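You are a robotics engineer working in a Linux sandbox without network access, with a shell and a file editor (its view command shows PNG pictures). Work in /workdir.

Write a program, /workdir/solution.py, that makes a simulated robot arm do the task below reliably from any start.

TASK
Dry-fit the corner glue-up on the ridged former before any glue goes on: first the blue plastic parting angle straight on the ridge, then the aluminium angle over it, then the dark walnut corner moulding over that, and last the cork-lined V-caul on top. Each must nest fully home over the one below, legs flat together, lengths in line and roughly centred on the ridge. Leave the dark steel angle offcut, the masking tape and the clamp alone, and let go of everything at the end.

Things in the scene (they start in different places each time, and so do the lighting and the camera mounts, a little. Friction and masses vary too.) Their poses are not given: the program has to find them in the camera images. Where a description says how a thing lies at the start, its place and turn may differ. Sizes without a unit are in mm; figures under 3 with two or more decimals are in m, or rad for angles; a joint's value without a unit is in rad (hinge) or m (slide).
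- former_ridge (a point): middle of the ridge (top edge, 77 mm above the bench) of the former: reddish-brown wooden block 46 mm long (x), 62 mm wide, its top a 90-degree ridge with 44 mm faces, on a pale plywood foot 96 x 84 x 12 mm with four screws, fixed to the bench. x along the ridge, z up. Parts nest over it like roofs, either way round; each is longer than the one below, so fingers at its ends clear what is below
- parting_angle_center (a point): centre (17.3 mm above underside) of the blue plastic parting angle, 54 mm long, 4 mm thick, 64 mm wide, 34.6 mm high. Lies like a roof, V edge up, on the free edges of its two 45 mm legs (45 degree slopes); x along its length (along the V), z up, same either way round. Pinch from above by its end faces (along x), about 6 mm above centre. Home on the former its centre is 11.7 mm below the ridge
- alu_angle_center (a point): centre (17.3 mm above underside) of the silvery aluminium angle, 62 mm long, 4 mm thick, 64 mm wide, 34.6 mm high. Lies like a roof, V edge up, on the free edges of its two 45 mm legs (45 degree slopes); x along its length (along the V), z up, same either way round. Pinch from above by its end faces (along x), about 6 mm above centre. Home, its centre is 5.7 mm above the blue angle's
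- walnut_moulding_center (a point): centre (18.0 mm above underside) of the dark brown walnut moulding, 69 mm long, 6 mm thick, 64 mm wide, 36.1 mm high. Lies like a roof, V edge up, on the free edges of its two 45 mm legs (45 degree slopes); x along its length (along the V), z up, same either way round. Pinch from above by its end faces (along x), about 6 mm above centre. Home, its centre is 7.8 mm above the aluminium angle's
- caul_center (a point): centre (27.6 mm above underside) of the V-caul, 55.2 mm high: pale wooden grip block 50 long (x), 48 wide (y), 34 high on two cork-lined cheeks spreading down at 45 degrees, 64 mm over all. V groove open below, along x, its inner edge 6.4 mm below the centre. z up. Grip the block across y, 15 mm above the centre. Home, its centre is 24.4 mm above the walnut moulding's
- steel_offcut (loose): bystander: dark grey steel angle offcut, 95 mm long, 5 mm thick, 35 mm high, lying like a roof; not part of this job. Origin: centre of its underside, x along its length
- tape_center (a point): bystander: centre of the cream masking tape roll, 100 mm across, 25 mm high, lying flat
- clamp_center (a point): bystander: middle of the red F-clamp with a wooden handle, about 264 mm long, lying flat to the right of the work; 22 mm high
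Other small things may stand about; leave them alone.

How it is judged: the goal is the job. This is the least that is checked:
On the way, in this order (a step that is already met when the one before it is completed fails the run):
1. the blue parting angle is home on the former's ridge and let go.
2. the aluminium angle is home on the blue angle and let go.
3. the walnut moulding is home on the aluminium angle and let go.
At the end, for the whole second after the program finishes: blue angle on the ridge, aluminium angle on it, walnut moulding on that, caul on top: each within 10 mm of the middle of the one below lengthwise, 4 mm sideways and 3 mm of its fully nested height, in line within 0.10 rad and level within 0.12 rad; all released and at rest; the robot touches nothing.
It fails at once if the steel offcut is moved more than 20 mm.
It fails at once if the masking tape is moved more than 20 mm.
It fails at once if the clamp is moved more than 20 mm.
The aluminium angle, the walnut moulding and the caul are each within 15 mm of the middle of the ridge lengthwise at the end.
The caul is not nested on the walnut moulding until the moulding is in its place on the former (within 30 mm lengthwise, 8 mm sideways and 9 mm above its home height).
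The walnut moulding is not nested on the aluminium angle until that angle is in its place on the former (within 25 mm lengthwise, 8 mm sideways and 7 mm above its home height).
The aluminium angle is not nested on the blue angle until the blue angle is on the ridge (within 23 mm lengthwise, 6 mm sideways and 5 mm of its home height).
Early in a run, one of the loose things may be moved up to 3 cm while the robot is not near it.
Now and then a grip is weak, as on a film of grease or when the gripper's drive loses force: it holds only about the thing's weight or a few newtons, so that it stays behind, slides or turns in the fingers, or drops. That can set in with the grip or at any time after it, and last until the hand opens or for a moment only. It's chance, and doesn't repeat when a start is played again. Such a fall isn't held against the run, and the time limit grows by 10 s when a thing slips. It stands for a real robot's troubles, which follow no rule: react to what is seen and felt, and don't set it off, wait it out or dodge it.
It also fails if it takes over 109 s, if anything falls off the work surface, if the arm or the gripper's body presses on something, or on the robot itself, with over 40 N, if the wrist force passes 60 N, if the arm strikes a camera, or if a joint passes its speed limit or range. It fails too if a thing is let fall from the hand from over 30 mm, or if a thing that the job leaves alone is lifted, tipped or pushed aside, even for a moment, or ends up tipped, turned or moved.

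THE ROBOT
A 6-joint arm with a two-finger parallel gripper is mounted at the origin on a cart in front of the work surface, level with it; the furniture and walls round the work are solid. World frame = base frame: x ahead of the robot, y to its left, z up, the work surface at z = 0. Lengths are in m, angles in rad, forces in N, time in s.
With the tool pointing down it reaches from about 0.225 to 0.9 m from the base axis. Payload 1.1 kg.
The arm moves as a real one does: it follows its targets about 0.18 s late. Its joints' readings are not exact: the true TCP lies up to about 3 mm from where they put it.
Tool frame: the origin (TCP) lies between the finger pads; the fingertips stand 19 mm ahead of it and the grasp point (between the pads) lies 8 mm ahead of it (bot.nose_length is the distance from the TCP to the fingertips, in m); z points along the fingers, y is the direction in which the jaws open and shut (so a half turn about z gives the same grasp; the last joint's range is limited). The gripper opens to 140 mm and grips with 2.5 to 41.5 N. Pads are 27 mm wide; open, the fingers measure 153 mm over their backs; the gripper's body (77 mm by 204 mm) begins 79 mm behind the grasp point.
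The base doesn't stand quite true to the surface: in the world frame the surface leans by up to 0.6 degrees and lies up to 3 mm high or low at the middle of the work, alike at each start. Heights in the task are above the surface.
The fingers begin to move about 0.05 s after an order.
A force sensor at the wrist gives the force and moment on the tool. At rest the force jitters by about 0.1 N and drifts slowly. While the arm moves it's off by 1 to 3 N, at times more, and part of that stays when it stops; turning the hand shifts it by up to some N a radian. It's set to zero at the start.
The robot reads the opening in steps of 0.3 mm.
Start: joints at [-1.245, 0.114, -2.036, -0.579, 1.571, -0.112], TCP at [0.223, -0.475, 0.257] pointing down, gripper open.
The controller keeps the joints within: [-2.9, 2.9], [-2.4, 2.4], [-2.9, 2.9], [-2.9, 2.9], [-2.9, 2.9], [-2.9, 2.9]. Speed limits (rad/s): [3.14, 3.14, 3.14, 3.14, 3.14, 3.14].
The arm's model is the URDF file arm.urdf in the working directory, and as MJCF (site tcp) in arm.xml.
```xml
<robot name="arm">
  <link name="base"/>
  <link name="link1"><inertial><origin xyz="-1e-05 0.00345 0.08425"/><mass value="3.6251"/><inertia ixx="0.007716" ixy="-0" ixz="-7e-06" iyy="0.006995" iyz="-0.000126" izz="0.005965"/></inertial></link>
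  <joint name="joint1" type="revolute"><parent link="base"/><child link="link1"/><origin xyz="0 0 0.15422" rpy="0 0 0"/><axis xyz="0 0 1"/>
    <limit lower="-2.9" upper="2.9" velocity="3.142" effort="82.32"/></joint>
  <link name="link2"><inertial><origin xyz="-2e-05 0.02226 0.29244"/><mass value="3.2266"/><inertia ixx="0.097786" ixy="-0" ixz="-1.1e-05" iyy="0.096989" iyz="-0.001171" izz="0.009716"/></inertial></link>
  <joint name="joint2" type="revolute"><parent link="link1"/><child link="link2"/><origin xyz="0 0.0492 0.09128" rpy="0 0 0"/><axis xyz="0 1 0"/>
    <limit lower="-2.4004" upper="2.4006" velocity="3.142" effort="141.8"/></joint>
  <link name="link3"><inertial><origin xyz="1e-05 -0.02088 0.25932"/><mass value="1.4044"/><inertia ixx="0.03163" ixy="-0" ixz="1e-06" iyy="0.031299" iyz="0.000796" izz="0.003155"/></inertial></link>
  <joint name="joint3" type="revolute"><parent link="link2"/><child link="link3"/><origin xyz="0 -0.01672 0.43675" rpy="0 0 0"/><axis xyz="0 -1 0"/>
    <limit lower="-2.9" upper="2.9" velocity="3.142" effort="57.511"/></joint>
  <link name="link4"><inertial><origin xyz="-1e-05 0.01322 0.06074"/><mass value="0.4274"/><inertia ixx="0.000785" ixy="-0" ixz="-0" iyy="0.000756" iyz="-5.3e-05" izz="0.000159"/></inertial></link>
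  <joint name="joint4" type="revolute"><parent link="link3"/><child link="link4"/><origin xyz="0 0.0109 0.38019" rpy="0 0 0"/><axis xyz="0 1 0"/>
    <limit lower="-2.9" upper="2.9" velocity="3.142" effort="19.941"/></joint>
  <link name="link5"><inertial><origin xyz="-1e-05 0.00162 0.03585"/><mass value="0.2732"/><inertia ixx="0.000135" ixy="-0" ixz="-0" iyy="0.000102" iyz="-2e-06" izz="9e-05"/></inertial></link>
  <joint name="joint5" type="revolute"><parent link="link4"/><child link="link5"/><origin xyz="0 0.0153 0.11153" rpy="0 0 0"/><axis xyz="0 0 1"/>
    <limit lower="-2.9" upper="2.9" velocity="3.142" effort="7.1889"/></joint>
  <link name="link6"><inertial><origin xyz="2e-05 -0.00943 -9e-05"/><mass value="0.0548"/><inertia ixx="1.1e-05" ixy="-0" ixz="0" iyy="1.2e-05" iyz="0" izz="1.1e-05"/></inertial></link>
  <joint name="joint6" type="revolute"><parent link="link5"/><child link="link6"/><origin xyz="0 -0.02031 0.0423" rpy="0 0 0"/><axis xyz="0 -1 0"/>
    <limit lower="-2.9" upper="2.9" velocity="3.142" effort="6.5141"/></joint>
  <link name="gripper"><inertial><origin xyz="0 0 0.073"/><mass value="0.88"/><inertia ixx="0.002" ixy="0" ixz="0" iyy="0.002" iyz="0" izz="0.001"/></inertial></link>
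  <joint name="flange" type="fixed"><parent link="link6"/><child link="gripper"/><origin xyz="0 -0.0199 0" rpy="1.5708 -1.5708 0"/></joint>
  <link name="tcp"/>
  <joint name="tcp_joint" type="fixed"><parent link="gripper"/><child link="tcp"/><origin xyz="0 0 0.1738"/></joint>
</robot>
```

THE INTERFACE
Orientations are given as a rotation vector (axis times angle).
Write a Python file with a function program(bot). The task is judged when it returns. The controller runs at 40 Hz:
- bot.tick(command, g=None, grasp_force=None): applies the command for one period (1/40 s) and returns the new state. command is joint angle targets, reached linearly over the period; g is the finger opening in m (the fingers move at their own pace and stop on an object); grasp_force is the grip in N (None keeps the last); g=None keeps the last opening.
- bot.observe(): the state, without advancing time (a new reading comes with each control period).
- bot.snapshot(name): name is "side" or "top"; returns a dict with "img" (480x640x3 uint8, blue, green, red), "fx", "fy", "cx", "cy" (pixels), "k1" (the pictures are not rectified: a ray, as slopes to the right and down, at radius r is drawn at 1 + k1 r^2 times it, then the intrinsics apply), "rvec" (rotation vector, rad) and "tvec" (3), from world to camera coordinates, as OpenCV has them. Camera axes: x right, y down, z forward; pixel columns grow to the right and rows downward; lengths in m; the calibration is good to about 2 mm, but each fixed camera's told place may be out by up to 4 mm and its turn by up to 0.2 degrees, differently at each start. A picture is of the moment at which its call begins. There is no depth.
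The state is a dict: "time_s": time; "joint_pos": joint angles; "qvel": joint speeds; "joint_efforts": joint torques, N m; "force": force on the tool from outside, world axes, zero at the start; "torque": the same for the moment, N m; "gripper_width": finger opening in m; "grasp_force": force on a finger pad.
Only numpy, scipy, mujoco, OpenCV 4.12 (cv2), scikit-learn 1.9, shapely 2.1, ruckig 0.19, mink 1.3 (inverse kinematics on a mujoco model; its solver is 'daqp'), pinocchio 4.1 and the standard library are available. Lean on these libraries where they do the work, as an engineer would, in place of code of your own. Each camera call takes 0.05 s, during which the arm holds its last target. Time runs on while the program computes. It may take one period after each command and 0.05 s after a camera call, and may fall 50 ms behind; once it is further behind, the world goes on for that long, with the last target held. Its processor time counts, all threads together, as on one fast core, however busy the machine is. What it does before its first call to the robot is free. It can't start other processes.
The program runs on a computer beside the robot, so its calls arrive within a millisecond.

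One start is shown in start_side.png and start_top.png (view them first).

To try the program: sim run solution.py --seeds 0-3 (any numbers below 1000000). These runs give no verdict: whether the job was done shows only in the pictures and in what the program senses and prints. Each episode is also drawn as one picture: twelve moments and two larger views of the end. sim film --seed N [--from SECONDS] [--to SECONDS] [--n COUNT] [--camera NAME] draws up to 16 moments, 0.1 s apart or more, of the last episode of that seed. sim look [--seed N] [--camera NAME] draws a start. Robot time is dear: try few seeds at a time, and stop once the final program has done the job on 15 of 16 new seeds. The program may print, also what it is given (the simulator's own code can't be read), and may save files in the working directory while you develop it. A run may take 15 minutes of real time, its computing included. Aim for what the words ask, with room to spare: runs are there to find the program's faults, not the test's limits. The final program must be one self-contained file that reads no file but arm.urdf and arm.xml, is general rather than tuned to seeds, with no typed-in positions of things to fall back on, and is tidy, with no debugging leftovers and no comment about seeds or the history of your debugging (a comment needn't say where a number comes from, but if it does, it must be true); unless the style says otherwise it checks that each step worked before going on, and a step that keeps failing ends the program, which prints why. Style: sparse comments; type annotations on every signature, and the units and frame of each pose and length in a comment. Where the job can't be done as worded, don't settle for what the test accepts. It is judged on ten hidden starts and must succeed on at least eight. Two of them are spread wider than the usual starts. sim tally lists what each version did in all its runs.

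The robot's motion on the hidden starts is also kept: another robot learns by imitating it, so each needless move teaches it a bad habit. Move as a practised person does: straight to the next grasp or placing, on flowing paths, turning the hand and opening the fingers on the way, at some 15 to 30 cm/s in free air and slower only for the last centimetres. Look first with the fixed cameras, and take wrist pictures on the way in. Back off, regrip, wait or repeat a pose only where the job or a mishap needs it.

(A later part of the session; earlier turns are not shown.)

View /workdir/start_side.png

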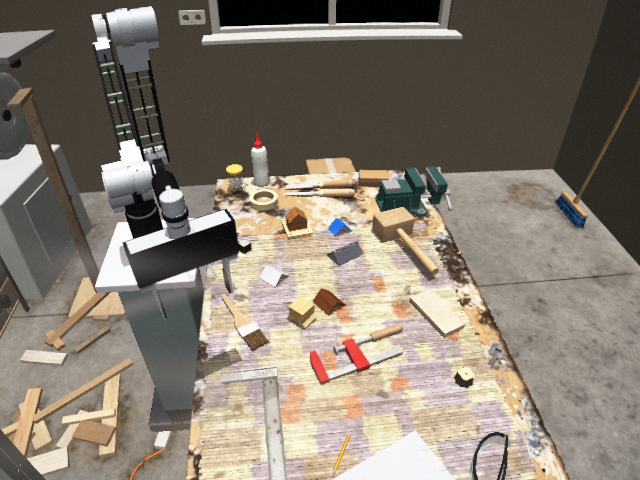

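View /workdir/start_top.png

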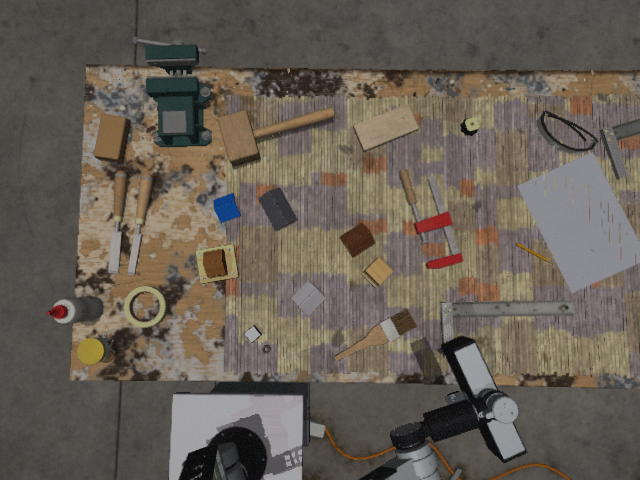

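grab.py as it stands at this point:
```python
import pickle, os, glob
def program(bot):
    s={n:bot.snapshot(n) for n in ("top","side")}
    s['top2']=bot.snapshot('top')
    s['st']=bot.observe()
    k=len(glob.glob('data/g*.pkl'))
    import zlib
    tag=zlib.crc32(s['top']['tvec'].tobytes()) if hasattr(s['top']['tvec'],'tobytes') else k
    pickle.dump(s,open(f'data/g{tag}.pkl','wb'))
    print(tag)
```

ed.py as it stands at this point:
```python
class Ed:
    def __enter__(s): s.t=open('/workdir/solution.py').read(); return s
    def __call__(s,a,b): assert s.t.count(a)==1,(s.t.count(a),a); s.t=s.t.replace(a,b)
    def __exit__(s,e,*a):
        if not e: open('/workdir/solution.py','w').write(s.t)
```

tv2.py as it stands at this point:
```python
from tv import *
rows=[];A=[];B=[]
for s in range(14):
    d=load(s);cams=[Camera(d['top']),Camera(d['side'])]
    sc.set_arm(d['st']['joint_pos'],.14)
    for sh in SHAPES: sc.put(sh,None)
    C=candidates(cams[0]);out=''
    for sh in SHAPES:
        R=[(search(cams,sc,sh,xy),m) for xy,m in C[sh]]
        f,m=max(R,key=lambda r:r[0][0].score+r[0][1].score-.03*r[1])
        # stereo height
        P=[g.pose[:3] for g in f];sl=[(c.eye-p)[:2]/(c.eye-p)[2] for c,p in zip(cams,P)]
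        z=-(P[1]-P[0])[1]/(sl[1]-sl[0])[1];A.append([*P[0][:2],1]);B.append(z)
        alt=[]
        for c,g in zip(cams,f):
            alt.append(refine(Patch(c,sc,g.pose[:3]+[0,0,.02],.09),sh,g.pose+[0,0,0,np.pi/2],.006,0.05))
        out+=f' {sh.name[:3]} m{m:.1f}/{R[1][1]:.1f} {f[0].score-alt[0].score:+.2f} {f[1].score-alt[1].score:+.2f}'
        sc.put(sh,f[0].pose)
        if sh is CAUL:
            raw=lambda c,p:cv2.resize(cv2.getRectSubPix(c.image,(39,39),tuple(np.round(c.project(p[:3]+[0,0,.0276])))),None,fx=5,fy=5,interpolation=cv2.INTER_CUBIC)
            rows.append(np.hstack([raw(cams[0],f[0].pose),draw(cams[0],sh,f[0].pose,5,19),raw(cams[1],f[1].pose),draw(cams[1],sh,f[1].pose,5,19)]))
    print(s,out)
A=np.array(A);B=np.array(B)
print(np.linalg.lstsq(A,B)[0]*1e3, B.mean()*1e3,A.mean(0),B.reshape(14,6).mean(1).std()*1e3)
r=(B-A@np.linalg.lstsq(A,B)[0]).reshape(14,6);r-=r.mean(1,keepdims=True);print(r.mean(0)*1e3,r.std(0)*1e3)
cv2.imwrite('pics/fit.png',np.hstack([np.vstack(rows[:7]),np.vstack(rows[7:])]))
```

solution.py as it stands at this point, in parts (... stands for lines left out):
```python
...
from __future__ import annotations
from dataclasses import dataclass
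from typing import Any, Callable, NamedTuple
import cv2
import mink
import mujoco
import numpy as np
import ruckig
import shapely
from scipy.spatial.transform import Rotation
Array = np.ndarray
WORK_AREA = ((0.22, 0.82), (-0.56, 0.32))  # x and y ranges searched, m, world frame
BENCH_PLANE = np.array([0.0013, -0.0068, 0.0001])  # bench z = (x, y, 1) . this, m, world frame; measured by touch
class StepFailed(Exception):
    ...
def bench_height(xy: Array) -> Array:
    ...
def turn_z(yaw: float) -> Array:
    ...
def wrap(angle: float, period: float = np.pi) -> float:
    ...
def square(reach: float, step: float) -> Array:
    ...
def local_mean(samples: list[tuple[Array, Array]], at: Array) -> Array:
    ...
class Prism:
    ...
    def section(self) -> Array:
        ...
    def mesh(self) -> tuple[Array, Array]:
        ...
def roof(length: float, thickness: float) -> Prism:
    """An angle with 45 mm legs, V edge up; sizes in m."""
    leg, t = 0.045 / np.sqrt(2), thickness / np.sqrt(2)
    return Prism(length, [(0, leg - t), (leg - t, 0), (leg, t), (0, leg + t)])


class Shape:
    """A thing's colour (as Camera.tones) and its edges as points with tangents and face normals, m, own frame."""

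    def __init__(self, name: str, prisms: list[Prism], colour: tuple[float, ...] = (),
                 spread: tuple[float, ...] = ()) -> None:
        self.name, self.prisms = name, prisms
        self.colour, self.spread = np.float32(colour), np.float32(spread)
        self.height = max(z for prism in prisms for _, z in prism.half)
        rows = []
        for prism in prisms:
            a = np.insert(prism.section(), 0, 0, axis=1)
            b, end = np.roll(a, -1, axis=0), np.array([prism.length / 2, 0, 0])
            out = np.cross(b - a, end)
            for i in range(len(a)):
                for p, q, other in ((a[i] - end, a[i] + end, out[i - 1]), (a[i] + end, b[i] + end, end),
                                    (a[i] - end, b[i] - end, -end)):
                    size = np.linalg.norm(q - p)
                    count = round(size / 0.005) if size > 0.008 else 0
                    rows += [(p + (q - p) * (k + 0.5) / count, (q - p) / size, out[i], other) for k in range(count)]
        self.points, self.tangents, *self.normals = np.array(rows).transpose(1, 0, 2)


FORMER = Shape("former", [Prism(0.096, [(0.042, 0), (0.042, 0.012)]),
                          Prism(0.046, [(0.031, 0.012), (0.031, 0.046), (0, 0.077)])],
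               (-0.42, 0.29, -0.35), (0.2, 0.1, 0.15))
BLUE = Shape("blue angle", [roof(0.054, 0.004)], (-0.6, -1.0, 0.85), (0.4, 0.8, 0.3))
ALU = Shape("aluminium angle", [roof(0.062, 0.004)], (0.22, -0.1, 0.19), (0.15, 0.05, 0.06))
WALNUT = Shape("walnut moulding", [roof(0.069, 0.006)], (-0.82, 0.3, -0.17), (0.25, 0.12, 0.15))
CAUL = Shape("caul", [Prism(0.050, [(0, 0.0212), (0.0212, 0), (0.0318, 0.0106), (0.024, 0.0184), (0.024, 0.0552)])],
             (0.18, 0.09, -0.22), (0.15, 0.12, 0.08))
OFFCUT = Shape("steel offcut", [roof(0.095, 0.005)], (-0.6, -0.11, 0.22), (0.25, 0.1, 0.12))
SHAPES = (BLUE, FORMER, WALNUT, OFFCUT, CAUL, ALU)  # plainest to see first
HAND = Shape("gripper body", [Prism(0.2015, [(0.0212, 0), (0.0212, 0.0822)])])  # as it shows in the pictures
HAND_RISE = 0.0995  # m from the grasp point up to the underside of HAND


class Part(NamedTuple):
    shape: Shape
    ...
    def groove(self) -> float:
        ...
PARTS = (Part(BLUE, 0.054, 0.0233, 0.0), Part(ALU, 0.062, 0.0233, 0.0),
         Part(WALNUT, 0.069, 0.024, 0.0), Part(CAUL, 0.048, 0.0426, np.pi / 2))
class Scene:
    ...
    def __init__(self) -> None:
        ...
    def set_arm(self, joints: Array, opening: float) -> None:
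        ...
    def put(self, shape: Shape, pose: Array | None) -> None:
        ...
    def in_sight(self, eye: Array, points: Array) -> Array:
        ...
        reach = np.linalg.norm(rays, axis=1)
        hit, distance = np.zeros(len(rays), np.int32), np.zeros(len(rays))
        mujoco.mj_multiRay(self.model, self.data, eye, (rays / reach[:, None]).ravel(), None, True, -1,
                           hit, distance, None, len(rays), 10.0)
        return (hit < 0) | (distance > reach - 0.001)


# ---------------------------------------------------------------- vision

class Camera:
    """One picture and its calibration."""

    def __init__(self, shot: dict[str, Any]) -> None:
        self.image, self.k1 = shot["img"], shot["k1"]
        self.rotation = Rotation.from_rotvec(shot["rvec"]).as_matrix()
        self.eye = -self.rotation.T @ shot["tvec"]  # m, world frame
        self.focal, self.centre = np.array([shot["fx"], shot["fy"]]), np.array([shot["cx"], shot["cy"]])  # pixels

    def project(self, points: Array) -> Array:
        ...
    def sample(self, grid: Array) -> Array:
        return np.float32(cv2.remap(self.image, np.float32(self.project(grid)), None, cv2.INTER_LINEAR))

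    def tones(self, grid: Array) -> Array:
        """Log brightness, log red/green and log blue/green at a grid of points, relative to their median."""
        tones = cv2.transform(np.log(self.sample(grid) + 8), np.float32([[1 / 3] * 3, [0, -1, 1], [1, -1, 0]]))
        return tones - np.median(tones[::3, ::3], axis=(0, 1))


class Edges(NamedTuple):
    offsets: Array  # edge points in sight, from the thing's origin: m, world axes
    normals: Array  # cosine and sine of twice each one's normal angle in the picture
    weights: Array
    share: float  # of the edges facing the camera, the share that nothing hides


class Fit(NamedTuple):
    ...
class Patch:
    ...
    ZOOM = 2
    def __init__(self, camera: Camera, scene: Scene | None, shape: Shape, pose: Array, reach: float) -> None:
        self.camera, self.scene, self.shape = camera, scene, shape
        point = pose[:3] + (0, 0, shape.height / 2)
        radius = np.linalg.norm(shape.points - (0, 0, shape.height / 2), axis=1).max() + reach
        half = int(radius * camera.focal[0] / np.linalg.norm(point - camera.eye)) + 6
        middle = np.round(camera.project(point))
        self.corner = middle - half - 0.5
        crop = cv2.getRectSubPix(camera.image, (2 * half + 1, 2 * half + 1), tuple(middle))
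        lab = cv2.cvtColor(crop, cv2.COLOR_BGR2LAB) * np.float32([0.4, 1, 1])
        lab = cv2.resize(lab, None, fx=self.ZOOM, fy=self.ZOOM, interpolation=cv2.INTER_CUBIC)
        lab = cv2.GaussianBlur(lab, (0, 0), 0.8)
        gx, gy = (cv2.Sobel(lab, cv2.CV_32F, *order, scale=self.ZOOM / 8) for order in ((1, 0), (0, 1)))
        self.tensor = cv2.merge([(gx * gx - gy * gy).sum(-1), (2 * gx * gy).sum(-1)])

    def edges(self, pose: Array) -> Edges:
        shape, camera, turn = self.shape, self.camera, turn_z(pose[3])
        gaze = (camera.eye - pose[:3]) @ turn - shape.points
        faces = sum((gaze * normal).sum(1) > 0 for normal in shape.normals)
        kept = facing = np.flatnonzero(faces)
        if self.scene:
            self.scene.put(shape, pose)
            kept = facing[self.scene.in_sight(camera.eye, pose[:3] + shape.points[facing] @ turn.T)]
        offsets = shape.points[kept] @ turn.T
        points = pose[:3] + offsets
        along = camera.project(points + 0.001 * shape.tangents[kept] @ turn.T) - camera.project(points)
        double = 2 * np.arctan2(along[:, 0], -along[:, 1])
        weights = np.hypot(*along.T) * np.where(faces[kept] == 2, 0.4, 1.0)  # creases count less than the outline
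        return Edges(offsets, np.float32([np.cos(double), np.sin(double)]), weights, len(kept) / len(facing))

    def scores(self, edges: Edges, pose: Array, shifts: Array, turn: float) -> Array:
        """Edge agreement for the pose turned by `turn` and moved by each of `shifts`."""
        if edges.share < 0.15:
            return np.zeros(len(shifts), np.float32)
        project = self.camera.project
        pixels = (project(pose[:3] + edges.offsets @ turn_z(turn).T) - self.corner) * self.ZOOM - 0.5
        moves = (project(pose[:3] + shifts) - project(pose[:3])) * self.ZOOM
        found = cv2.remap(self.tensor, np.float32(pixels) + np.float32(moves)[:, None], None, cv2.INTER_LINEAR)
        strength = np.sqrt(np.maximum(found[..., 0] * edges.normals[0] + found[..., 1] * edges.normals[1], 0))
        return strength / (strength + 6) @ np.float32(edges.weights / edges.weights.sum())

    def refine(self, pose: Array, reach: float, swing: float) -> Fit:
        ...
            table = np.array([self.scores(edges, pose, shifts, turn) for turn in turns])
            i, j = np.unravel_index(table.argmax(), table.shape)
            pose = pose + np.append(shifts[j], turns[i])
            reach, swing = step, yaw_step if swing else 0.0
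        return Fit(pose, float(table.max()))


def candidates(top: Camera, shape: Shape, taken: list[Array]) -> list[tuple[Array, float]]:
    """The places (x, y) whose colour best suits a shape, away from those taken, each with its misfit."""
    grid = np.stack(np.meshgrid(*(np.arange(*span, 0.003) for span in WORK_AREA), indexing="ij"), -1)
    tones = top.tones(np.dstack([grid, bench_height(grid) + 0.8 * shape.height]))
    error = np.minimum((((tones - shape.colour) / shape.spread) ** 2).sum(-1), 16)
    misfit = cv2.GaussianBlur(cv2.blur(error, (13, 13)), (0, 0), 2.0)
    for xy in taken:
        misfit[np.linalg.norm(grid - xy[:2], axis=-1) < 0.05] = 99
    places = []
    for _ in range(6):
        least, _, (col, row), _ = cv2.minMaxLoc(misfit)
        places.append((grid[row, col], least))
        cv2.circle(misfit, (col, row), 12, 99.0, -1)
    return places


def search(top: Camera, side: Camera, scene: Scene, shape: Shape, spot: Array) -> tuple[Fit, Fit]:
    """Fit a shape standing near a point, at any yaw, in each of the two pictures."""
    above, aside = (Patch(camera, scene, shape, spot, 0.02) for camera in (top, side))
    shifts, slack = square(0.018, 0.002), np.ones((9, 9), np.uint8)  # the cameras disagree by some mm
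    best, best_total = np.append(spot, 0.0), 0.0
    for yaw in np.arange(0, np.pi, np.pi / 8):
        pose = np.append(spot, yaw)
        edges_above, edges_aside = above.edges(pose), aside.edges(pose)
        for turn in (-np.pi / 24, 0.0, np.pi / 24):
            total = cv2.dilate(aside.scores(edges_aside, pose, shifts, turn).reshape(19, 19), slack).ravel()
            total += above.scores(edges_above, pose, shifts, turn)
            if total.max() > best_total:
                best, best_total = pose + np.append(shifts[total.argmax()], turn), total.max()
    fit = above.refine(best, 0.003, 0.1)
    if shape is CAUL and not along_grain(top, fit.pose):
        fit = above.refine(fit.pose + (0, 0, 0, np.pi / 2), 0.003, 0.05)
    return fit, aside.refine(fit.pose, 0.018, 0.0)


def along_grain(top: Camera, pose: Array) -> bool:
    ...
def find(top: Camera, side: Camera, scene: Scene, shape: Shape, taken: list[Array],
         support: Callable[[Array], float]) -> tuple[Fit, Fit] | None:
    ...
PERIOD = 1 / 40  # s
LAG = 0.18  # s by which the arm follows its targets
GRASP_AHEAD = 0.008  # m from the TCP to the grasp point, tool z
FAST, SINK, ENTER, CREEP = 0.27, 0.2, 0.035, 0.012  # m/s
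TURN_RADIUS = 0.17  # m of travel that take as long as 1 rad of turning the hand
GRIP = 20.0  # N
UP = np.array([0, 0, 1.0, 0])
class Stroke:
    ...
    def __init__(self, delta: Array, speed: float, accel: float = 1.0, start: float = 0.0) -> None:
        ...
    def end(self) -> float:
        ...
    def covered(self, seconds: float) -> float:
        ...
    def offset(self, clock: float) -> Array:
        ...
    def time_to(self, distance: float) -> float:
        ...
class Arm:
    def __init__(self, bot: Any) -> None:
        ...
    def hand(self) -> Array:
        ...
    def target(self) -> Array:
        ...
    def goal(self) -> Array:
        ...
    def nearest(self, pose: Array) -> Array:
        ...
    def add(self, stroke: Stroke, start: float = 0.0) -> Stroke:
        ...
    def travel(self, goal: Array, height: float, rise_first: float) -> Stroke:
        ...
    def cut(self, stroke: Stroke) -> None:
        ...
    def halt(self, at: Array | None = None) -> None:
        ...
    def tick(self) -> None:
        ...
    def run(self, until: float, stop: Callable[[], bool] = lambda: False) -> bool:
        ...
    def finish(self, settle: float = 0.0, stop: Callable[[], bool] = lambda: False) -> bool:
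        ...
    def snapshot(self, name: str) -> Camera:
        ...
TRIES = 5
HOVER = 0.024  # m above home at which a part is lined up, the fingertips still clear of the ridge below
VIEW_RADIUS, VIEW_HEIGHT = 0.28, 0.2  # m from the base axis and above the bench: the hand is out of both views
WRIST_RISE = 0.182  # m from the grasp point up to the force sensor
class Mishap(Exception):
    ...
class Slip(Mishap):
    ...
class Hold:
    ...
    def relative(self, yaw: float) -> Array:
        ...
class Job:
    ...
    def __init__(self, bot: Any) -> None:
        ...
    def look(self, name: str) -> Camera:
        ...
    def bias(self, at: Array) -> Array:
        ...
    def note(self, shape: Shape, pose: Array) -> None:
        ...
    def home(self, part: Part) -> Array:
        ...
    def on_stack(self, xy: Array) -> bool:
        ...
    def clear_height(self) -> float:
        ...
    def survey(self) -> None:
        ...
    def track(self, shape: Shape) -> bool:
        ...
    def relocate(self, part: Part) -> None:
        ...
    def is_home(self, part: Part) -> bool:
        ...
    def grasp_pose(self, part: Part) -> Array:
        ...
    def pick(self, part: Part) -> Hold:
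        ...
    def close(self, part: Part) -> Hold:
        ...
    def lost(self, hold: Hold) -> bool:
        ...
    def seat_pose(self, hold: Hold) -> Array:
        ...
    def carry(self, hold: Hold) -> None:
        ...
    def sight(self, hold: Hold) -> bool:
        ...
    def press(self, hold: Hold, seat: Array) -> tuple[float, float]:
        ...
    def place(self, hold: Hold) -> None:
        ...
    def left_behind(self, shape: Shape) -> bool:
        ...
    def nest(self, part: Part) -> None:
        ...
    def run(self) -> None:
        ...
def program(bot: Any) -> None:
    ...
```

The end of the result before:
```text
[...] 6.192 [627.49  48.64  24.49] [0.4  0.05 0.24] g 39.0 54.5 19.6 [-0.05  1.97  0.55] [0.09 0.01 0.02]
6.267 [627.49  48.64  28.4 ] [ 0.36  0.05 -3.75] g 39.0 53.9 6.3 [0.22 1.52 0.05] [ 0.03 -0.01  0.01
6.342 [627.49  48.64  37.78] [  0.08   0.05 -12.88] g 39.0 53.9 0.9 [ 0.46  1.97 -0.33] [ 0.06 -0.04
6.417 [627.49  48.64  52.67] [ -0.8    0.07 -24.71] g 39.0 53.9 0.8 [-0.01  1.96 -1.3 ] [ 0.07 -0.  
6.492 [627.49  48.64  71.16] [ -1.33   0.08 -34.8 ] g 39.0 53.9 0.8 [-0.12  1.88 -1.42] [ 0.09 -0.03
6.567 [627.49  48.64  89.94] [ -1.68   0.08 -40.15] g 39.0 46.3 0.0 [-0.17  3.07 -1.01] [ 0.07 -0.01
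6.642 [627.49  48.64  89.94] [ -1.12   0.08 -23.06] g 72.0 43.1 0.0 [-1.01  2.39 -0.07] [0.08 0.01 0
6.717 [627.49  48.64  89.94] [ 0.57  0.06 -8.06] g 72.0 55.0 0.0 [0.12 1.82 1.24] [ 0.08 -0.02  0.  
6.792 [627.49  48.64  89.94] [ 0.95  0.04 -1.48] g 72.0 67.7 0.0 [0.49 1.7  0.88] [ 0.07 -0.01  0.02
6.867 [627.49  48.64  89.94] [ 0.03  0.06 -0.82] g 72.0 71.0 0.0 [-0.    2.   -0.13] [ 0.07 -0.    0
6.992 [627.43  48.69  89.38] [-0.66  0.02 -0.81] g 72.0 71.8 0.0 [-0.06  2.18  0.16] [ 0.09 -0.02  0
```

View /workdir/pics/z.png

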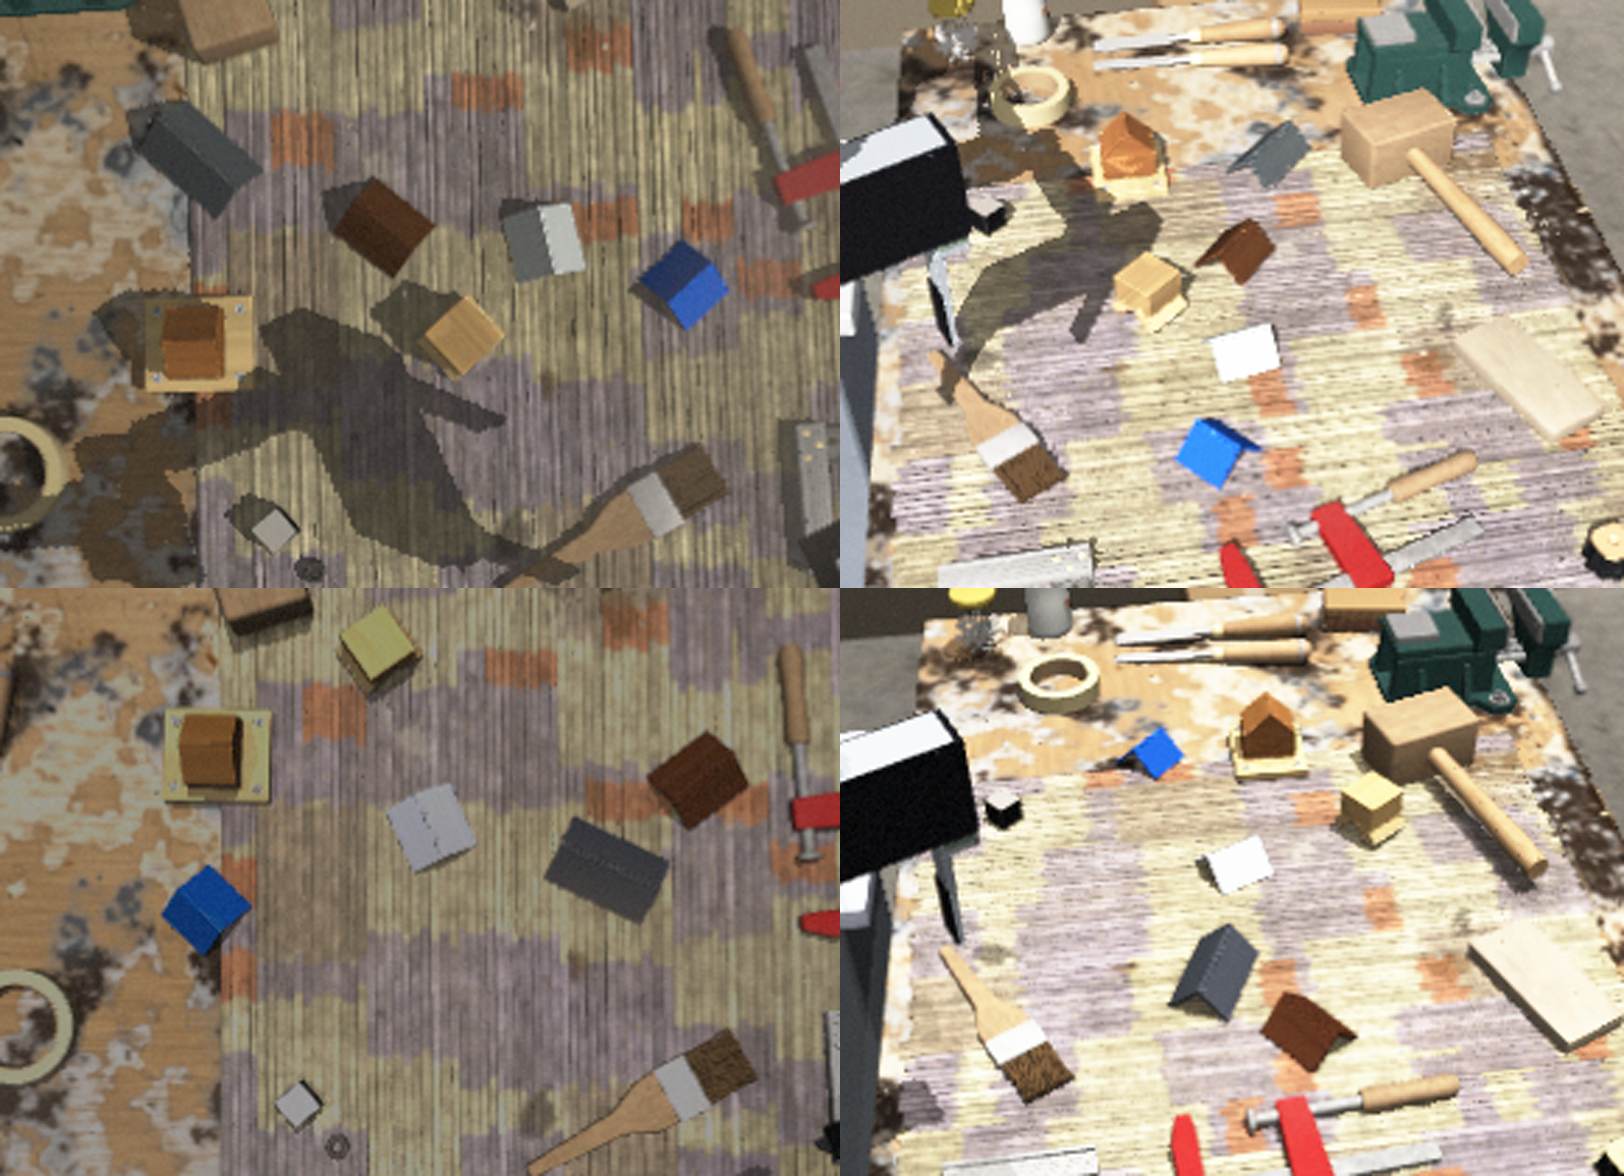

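```bash
cd /workdir; sim run grab.py --seeds 100-131 | grep -c ran; for f in data/g*.pkl; do mv $f data/s${f#data/g}; done
python - <<'E'
from ed import Ed
with Ed() as rep:
    a=rep.t.index('def candidates(');b=rep.t.index('def search(')
    rep.t=rep.t[:a]+'''def outline_map(picture: Array, length: float, width: float) -> Array:
    """How well a rectangle of these sides (pixels), at its best turn, is outlined round each pixel: up to 1."""
    tensor = edge_tensor(picture, 1)
    strength = np.sqrt(np.linalg.norm(tensor, axis=-1, keepdims=True))
    field = cv2.GaussianBlur(tensor / ((strength + 0.1) * (strength + EDGE_STRENGTH)), (0, 0), 0.7)
    half = int(np.hypot(length, width) / 2) + 2
    rows, cols = np.mgrid[-half:half + 1, -half:half + 1]
    best = np.zeros(picture.shape[:2], np.float32)
    for yaw in np.arange(0, np.pi / 2 if abs(length - width) < 2.5 else np.pi, np.pi / 16):
        u = np.abs(cols * np.cos(yaw) + rows * np.sin(yaw)) - length / 2
        v = np.abs(rows * np.cos(yaw) - cols * np.sin(yaw)) - width / 2
        kernel = np.exp(-u ** 2) * (v < 0) - np.exp(-v ** 2) * (u < 0)
        facing = field @ np.float32([np.cos(2 * yaw), np.sin(2 * yaw)])
        best = np.maximum(best, cv2.filter2D(facing, -1, np.float32(kernel / np.abs(kernel).sum())))
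    return best


def candidates(top: Camera, shape: Shape, taken: list[Array]) -> list[tuple[Array, float]]:
    """The places (x, y) that best suit a shape by outline and colour, each with its colour misfit."""
    cell = 0.003  # m
    grid = np.stack(np.meshgrid(*(np.arange(*span, cell) for span in WORK_AREA), indexing="ij"), -1)
    length, width, level = shape.plan
    picture = top.sample(np.dstack([grid, bench_height(grid) + level]))
    error = np.minimum((((tones(picture) - shape.colour) / shape.spread) ** 2).sum(-1), 16)
    misfit = cv2.blur(error, (13, 13))
    merit = outline_map(picture, length / cell, width / cell) - 0.03 * misfit
    for xy in taken:
        merit[np.linalg.norm(grid - xy[:2], axis=-1) < 0.05] = -1
    places = []
    for _ in range(6):
        col, row = cv2.minMaxLoc(merit)[3]
        places.append((grid[row, col], float(misfit[row, col])))
        cv2.circle(merit, (col, row), 7, -1.0, -1)
    return places


'''+rep.t[b:]
    a=rep.t.index('        return np.float32(cv2.remap(self.image');b=rep.t.index('class Edges(')
    rep.t=rep.t[:a]+'''        return cv2.remap(self.image, np.float32(self.project(grid)), None, cv2.INTER_LINEAR)


def tones(picture: Array) -> Array:
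    """Log brightness, log red/green and log blue/green, relative to their medians over the picture."""
    logs = cv2.transform(np.log(np.float32(picture) + 8), np.float32([[1 / 3] * 3, [0, -1, 1], [1, -1, 0]]))
    return logs - np.median(logs[::3, ::3], axis=(0, 1))


def edge_tensor(picture: Array, zoom: int) -> Array:
    """Squared colour gradient of the enlarged picture, as a vector at twice the gradient's angle."""
    lab = cv2.cvtColor(picture, cv2.COLOR_BGR2LAB) * np.float32([0.4, 1, 1])
    lab = cv2.GaussianBlur(cv2.resize(lab, None, fx=zoom, fy=zoom, interpolation=cv2.INTER_CUBIC), (0, 0), 0.4 * zoom)
    gx, gy = (cv2.Sobel(lab, cv2.CV_32F, *order, scale=zoom / 8) for order in ((1, 0), (0, 1)))
    total = np.ones(3, np.float32)
    return cv2.merge([(gx * gx - gy * gy) @ total, (2 * gx * gy) @ total])


'''+rep.t[b:]
    a=rep.t.index('        lab = cv2.cvtColor(crop');b=rep.t.index('    def edges(')
    rep.t=rep.t[:a]+'        self.tensor = edge_tensor(crop, self.ZOOM)\n\n'+rep.t[b:]
    rep('(strength + 6)','(strength + EDGE_STRENGTH)')
    rep('''---- vision

''','''---- vision

EDGE_STRENGTH = 6.0  # Lab units per pixel at which an edge counts half


''')
    a=rep.t.index('FORMER = Shape(');b=rep.t.index('SHAPES = (')
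    rep.t=rep.t[:a]+'''FORMER = Shape("former", [Prism(0.096, [(0.042, 0), (0.042, 0.012)]),
                          Prism(0.046, [(0.031, 0.012), (0.031, 0.046), (0, 0.077)])],
               (0.046, 0.062, 0.056), (-0.42, 0.29, -0.35), (0.4, 0.12, 0.17))
BLUE = Shape("blue angle", [roof(0.054, 0.004)], (0.054, 0.064, 0.012), (-0.6, -1.0, 0.85), (0.6, 0.8, 0.3))
ALU = Shape("aluminium angle", [roof(0.062, 0.004)], (0.062, 0.064, 0.012), (0.2, -0.1, 0.19), (0.4, 0.08, 0.1))
WALNUT = Shape("walnut moulding", [roof(0.069, 0.006)], (0.069, 0.064, 0.012), (-0.82, 0.3, -0.17), (0.4, 0.14, 0.17))
CAUL = Shape("caul", [Prism(0.050, [(0, 0.0212), (0.0212, 0), (0.0318, 0.0106), (0.024, 0.0184), (0.024, 0.0552)])],
             (0.050, 0.048, 0.055), (0.18, 0.08, -0.22), (0.35, 0.14, 0.1))
OFFCUT = Shape("steel offcut", [roof(0.095, 0.005)], (0.095, 0.064, 0.012), (-0.6, -0.11, 0.22), (0.4, 0.1, 0.12))
'''+rep.t[b:]
    rep('''    """A thing's colour (as Camera.tones) and its edges as points with tangents and face normals, m, own frame."""

    def __init__(self, name: str, prisms: list[Prism], colour: tuple[float, ...] = (),
                 spread: tuple[float, ...] = ()) -> None:
        self.name, self.prisms = name, prisms
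''','''    """A thing's edges, as points with tangents and face normals (m, its own frame), and its looks from above."""

    def __init__(self, name: str, prisms: list[Prism], plan: tuple[float, ...] = (), colour: tuple[float, ...] = (),
                 spread: tuple[float, ...] = ()) -> None:
        self.name, self.prisms = name, prisms
        self.plan = plan  # length, width and height above the bench of its plainest outline, m
''')
    rep('''        self.colour, self.spread = np.float32(colour), np.float32(spread)''','''        self.colour, self.spread = np.float32(colour), np.float32(spread)  # as `tones` gives them''')
E
cat > det.py <<'E'
import solution as S,numpy as np,cv2,glob,pickle,time,sys
np.set_printoptions(precision=2,suppress=True,linewidth=200);cv2.setNumThreads(1)
sc=S.Scene();seen=set();rows=[];TON={s:[] for s in S.SHAPES}
for fn in sorted(glob.glob('data/s*.pkl')):
    d=pickle.load(open(fn,'rb'));k=d['top']['tvec'].tobytes()
    if k in seen: continue
    seen.add(k)
    top,side=S.Camera(d['top']),S.Camera(d['side']);sc.set_arm(d['st']['joint_pos'],.14);tk=[];out='';row=[];tt=0
    for sh in S.SHAPES: sc.put(sh,None)
    for sh in S.SHAPES:
        R=[]
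        for xy,m in S.candidates(top,sh,tk):
            f=S.search(top,side,sc,sh,np.append(xy,S.bench_height(xy)));lo,hi=sorted(x.score for x in f);R.append((.8*lo+.2*hi-.025*m,f,m))
        t=time.process_time();f=S.find(top,side,sc,sh,tk,S.bench_height);tt+=time.process_time()-t
        i=int(np.argmax([r[0] for r in R]));b=R[i]
        same=[j for j,r in enumerate(R) if np.linalg.norm(r[1][0].pose[:2]-b[1][0].pose[:2])<.004]
        oth=max([r[0] for r in R if np.linalg.norm(r[1][0].pose[:2]-b[1][0].pose[:2])>.03]+[0])
        ok=f is not None and np.linalg.norm(f[0].pose[:2]-b[1][0].pose[:2])<.002
        out+=f' {sh.name[:3]} #{same[0]} {b[0]:.2f}/{oth:.2f}{"" if ok else " !!"}'
        tk.append(b[1][0].pose);sc.put(sh,b[1][1].pose)
        if sh in (S.CAUL,S.ALU):
          for c,g in zip((top,side),b[1]):
            e=S.Patch(c,sc,sh,g.pose,.01).edges(g.pose);h=17;Z=3;m=np.round(c.project(g.pose[:3]+[0,0,sh.height/2]))
            im=cv2.resize(cv2.getRectSubPix(c.image,(2*h+1,2*h+1),tuple(m)),None,fx=Z,fy=Z,interpolation=cv2.INTER_CUBIC)
            if c is side or sh is S.ALU:
              for u in (c.project(g.pose[:3]+e.offsets)-m+h+.5)*Z-.5: cv2.circle(im,tuple(np.round(u*8).astype(int)),3,(0,160,0),-1,cv2.LINE_AA,3)
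            else:
              u=(c.project(g.pose[:3]+np.array([[-.02,0,.055],[.02,0,.055]])@S.turn_z(g.pose[3]).T)-m+h+.5)*Z;cv2.line(im,*[tuple(x.astype(int)) for x in u],(0,0,255))
            row.append(im)
    print(fn[5:12],out,'%.2fs'%tt,'yawF %.2f'%(tk[1][3]%np.pi));rows.append(np.hstack(row))
while len(rows)%4: rows.append(0*rows[0])
cv2.imwrite('pics/fit.png',np.vstack([np.hstack(rows[i:i+4]) for i in range(0,len(rows),4)]))
E
OMP_NUM_THREADS=1 OPENBLAS_NUM_THREADS=1 python det.py
```

View /workdir/pics/fit.png

```text
32
s0.pkl  blu #0 0.79/0.29 for #0 0.67/0.26 wal #0 0.66/0.28 ste #0 0.58/0.30 cau #0 0.50/0.28 alu #0 0.64/0.36 0.81s yawF 1.01
s1.pkl  blu #0 0.80/0.34 for #0 0.64/0.26 wal #0 0.68/0.28 ste #0 0.57/0.34 cau #0 0.62/0.24 alu #0 0.56/0.35 0.56s yawF 2.04
s10.pkl  blu #0 0.79/0.28 for #0 0.60/0.24 wal #0 0.65/0.29 ste #0 0.56/0.40 cau #0 0.54/0.29 alu #0 0.62/0.39 0.57s yawF 1.16
s101364  blu #0 0.76/0.36 for #0 0.63/0.33 wal #0 0.66/0.30 ste #0 0.67/0.43 cau #0 0.61/0.39 alu #0 0.58/0.39 0.57s yawF 1.35
s101647  blu #0 0.81/0.35 for #0 0.64/0.36 wal #0 0.67/0.31 ste #0 0.64/0.43 cau #0 0.52/0.30 alu #0 0.66/0.44 0.55s yawF 1.77
s11.pkl  blu #0 0.81/0.30 for #0 0.60/0.25 wal #0 0.63/0.31 ste #0 0.55/0.42 cau #0 0.59/0.29 alu #1 0.52/0.44 0.60s yawF 1.03
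s118062  blu #0 0.77/0.36 for #0 0.65/0.26 wal #0 0.61/0.27 ste #0 0.66/0.34 cau #0 0.56/0.28 alu #0 0.55/0.41 0.57s yawF 1.10
s12.pkl  blu #0 0.77/0.37 for #0 0.67/0.25 wal #0 0.66/0.36 ste #0 0.65/0.42 cau #0 0.66/0.38 alu #0 0.64/0.44 0.57s yawF 1.19
s129981  blu #0 0.79/0.37 for #0 0.64/0.24 wal #0 0.64/0.29 ste #0 0.64/0.40 cau #0 0.61/0.35 alu #0 0.53/0.43 0.62s yawF 1.14
s13.pkl  blu #0 0.77/0.34 for #0 0.67/0.29 wal #0 0.64/0.40 ste #0 0.62/0.31 cau #0 0.63/0.37 alu #0 0.60/0.40 0.57s yawF 1.28
s143205  blu #0 0.76/0.34 for #0 0.65/0.25 wal #0 0.56/0.30 ste #0 0.62/0.25 cau #0 0.65/0.28 alu #0 0.51/0.39 0.77s yawF 1.64
s143235  blu #0 0.74/0.32 for #0 0.60/0.21 wal #0 0.49/0.26 ste #0 0.61/0.30 cau #0 0.40/0.25 alu #0 0.57/0.41 0.97s yawF 1.32
s143394  blu #0 0.77/0.29 for #0 0.63/0.22 wal #0 0.49/0.33 ste #0 0.52/0.39 cau #0 0.50/0.31 alu #0 0.59/0.37 0.92s yawF 1.92
s150993  blu #0 0.75/0.31 for #0 0.63/0.23 wal #0 0.66/0.24 ste #0 0.55/0.39 cau #0 0.61/0.32 alu #0 0.64/0.42 0.53s yawF 1.58
s161080  blu #0 0.78/0.31 for #0 0.62/0.24 wal #0 0.60/0.34 ste #0 0.58/0.36 cau #0 0.53/0.37 alu #0 0.56/0.38 0.53s yawF 2.04
s172422  blu #0 0.77/0.32 for #0 0.62/0.19 wal #0 0.59/0.28 ste #0 0.56/0.39 cau #0 0.62/0.35 alu #0 0.63/0.44 0.54s yawF 1.05
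s187628  blu #0 0.80/0.33 for #0 0.65/0.28 wal #0 0.64/0.40 ste #0 0.57/0.36 cau #0 0.39/0.33 !! alu #1 0.50/0.42 0.95s yawF 1.51
s2.pkl  blu #0 0.81/0.38 for #0 0.64/0.28 wal #0 0.67/0.30 ste #0 0.67/0.40 cau #0 0.58/0.33 alu #0 0.64/0.43 0.54s yawF 1.09
s238460  blu #0 0.80/0.34 for #0 0.66/0.26 wal #0 0.69/0.37 ste #0 0.62/0.32 cau #0 0.54/0.39 alu #0 0.63/0.37 0.54s yawF 1.71
s244582  blu #0 0.71/0.32 for #0 0.65/0.27 wal #0 0.65/0.30 ste #0 0.56/0.36 cau #0 0.62/0.31 alu #1 0.60/0.43 0.59s yawF 1.56
s245069  blu #0 0.82/0.35 for #0 0.65/0.25 wal #0 0.61/0.28 ste #0 0.62/0.44 cau #0 0.57/0.29 alu #0 0.62/0.42 0.53s yawF 1.24
s255085  blu #0 0.79/0.37 for #0 0.70/0.29 wal #0 0.64/0.42 ste #0 0.61/0.41 cau #0 0.59/0.25 alu #0 0.53/0.41 0.54s yawF 1.45
s257304  blu #0 0.78/0.39 for #0 0.66/0.27 wal #0 0.68/0.29 ste #0 0.64/0.33 cau #0 0.64/0.30 alu #0 0.55/0.41 0.56s yawF 1.72
s273341  blu #0 0.82/0.30 for #0 0.56/0.26 wal #0 0.63/0.30 ste #0 0.58/0.36 cau #0 0.57/0.33 alu #0 0.62/0.37 0.56s yawF 1.39
s275301  blu #0 0.76/0.35 for #0 0.67/0.25 wal #0 0.64/0.32 ste #0 0.62/0.34 cau #0 0.67/0.36 alu #0 0.58/0.41 0.60s yawF 1.65
s290873  blu #0 0.81/0.39 for #0 0.66/0.29 wal #0 0.65/0.44 ste #0 0.65/0.35 cau #0 0.62/0.39 alu #0 0.61/0.38 0.59s yawF 1.81
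s293467  blu #0 0.78/0.38 for #0 0.64/0.25 wal #0 0.65/0.34 ste #0 0.63/0.39 cau #0 0.61/0.28 alu #0 0.56/0.40 0.58s yawF 1.21
s3.pkl  blu #0 0.77/0.34 for #0 0.66/0.25 wal #0 0.67/0.39 ste #0 0.60/0.33 cau #0 0.60/0.36 alu #0 0.54/0.43 0.60s yawF 1.65
s309389  blu #0 0.81/0.36 for #0 0.71/0.22 wal #0 0.62/0.31 ste #0 0.66/0.35 cau #0 0.46/0.27 alu #0 0.56/0.43 0.86s yawF 1.56
s315185  blu #0 0.78/0.36 for #0 0.60/0.26 wal #0 0.67/0.28 ste #0 0.61/0.43 cau #0 0.60/0.37 alu #0 0.65/0.37 0.61s yawF 1.39
s337746  blu #0 0.77/0.35 for #0 0.65/0.30 wal #0 0.66/0.44 ste #0 0.62/0.33 cau #0 0.57/0.27 alu #0 0.62/0.37 0.60s yawF 1.25
s339203  blu #0 0.76/0.38 for #0 0.67/0.27 wal #0 0.62/0.40 ste #0 0.67/0.42 cau #0 0.62/0.35 alu #0 0.61/0.43 0.60s yawF 1.72
s348397  blu #0 0.77/0.27 for #0 0.60/0.24 wal #0 0.61/0.28 ste #0 0.53/0.39 cau #0 0.55/0.31 alu #0 0.63/0.39 0.60s yawF 1.40
s348408  blu #0 0.81/0.35 for #0 0.70/0.26 wal #0 0.64/0.30 ste #0 0.57/0.42 cau #0 0.68/0.29 alu #0 0.65/0.39 0.57s yawF 2.08
s354474  blu #0 0.75/0.37 for #0 0.60/0.24 wal #0 0.66/0.34 ste #0 0.67/0.43 cau #0 0.58/0.35 alu #0 0.56/0.38 0.56s yawF 1.86
s359965  blu #0 0.77/0.35 for #0 0.66/0.25 wal #0 0.62/0.43 ste #0 0.64/0.31 cau #0 0.61/0.28 alu #0 0.55/0.34 0.56s yawF 1.67
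s391597  blu #0 0.79/0.40 for #0 0.66/0.23 wal #4 0.65/0.34 ste #0 0.68/0.31 cau #0 0.41/0.27 alu #0 0.62/0.37 0.92s yawF 1.55
s391805  blu #0 0.79/0.36 for #0 0.67/0.24 wal #0 0.68/0.31 ste #0 0.64/0.39 cau #0 0.54/0.36 alu #0 0.61/0.38 0.56s yawF 1.15
s4.pkl  blu #0 0.79/0.36 for #0 0.63/0.23 wal #0 0.67/0.32 ste #0 0.68/0.36 cau #0 0.56/0.42 alu #0 0.59/0.37 0.58s yawF 1.08
s403453  blu #0 0.80/0.33 for #0 0.64/0.22 wal #0 0.58/0.27 ste #0 0.55/0.37 cau #0 0.47/0.34 alu #0 0.56/0.42 0.76s yawF 1.98
s407253  blu #0 0.79/0.37 for #0 0.66/0.28 wal #0 0.69/0.30 ste #0 0.64/0.36 cau #0 0.65/0.35 alu #0 0.66/0.39 0.55s yawF 1.45
s410660  blu #0 0.79/0.39 for #0 0.68/0.29 wal #0 0.66/0.34 ste #0 0.69/0.45 cau #0 0.55/0.43 alu #0 0.59/0.48 0.56s yawF 1.32
s414235  blu #0 0.74/0.30 for #0 0.59/0.23 wal #0 0.52/0.38 ste #0 0.57/0.35 cau #0 0.56/0.27 alu #0 0.55/0.40 0.54s yawF 1.24
s423908  blu #0 0.77/0.39 for #0 0.66/0.25 wal #0 0.67/0.32 ste #0 0.67/0.39 cau #0 0.58/0.35 alu #0 0.59/0.40 0.56s yawF 1.16
s428356  blu #0 0.78/0.35 for #0 0.66/0.26 wal #0 0.67/0.43 ste #0 0.63/0.36 cau #0 0.60/0.24 alu #0 0.61/0.34 0.57s yawF 1.94
s429412  blu #0 0.76/0.32 for #0 0.62/0.21 wal #0 0.60/0.33 ste #0 0.57/0.34 cau #0 0.52/0.37 alu #0 0.61/0.39 0.76s yawF 1.19
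s433275  blu #0 0.79/0.39 for #0 0.69/0.25 wal #0 0.64/0.30 ste #0 0.64/0.38 cau #0 0.60/0.32 alu #0 0.55/0.38 0.57s yawF 1.86
s457789  blu #0 0.79/0.31 for #0 0.68/0.34 wal #0 0.66/0.49 ste #0 0.58/0.33 cau #0 0.58/0.35 alu #0 0.60/0.39 0.56s yawF 1.14
s556073  blu #0 0.77/0.30 for #0 0.65/0.23 wal #0 0.65/0.28 ste #0 0.57/0.41 cau #0 0.56/0.33 alu #0 0.52/0.42 0.67s yawF 2.00
s6.pkl  blu #0 0.69/0.34 for #0 0.58/0.22 wal #0 0.59/0.34 ste #0 0.63/0.32 cau #0 0.56/0.35 alu #0 0.56/0.40 0.56s yawF 1.40
s687936  blu #0 0.79/0.35 for #0 0.64/0.23 wal #0 0.63/0.31 ste #0 0.60/0.36 cau #0 0.54/0.24 alu #0 0.64/0.40 0.55s yawF 1.02
s695869  blu #0 0.73/0.34 for #0 0.64/0.27 wal #0 0.67/0.37 ste #0 0.60/0.32 cau #0 0.63/0.30 alu #1 0.53/0.42 0.58s yawF 1.37
s907266  blu #0 0.79/0.35 for #0 0.66/0.23 wal #0 0.69/0.36 ste #0 0.64/0.34 cau #0 0.50/0.32 alu #0 0.60/0.39 0.80s yawF 1.81
s964771  blu #0 0.79/0.35 for #0 0.63/0.23 wal #0 0.67/0.43 ste #0 0.58/0.31 cau #0 0.63/0.36 alu #0 0.58/0.41 0.56s yawF 1.80
```

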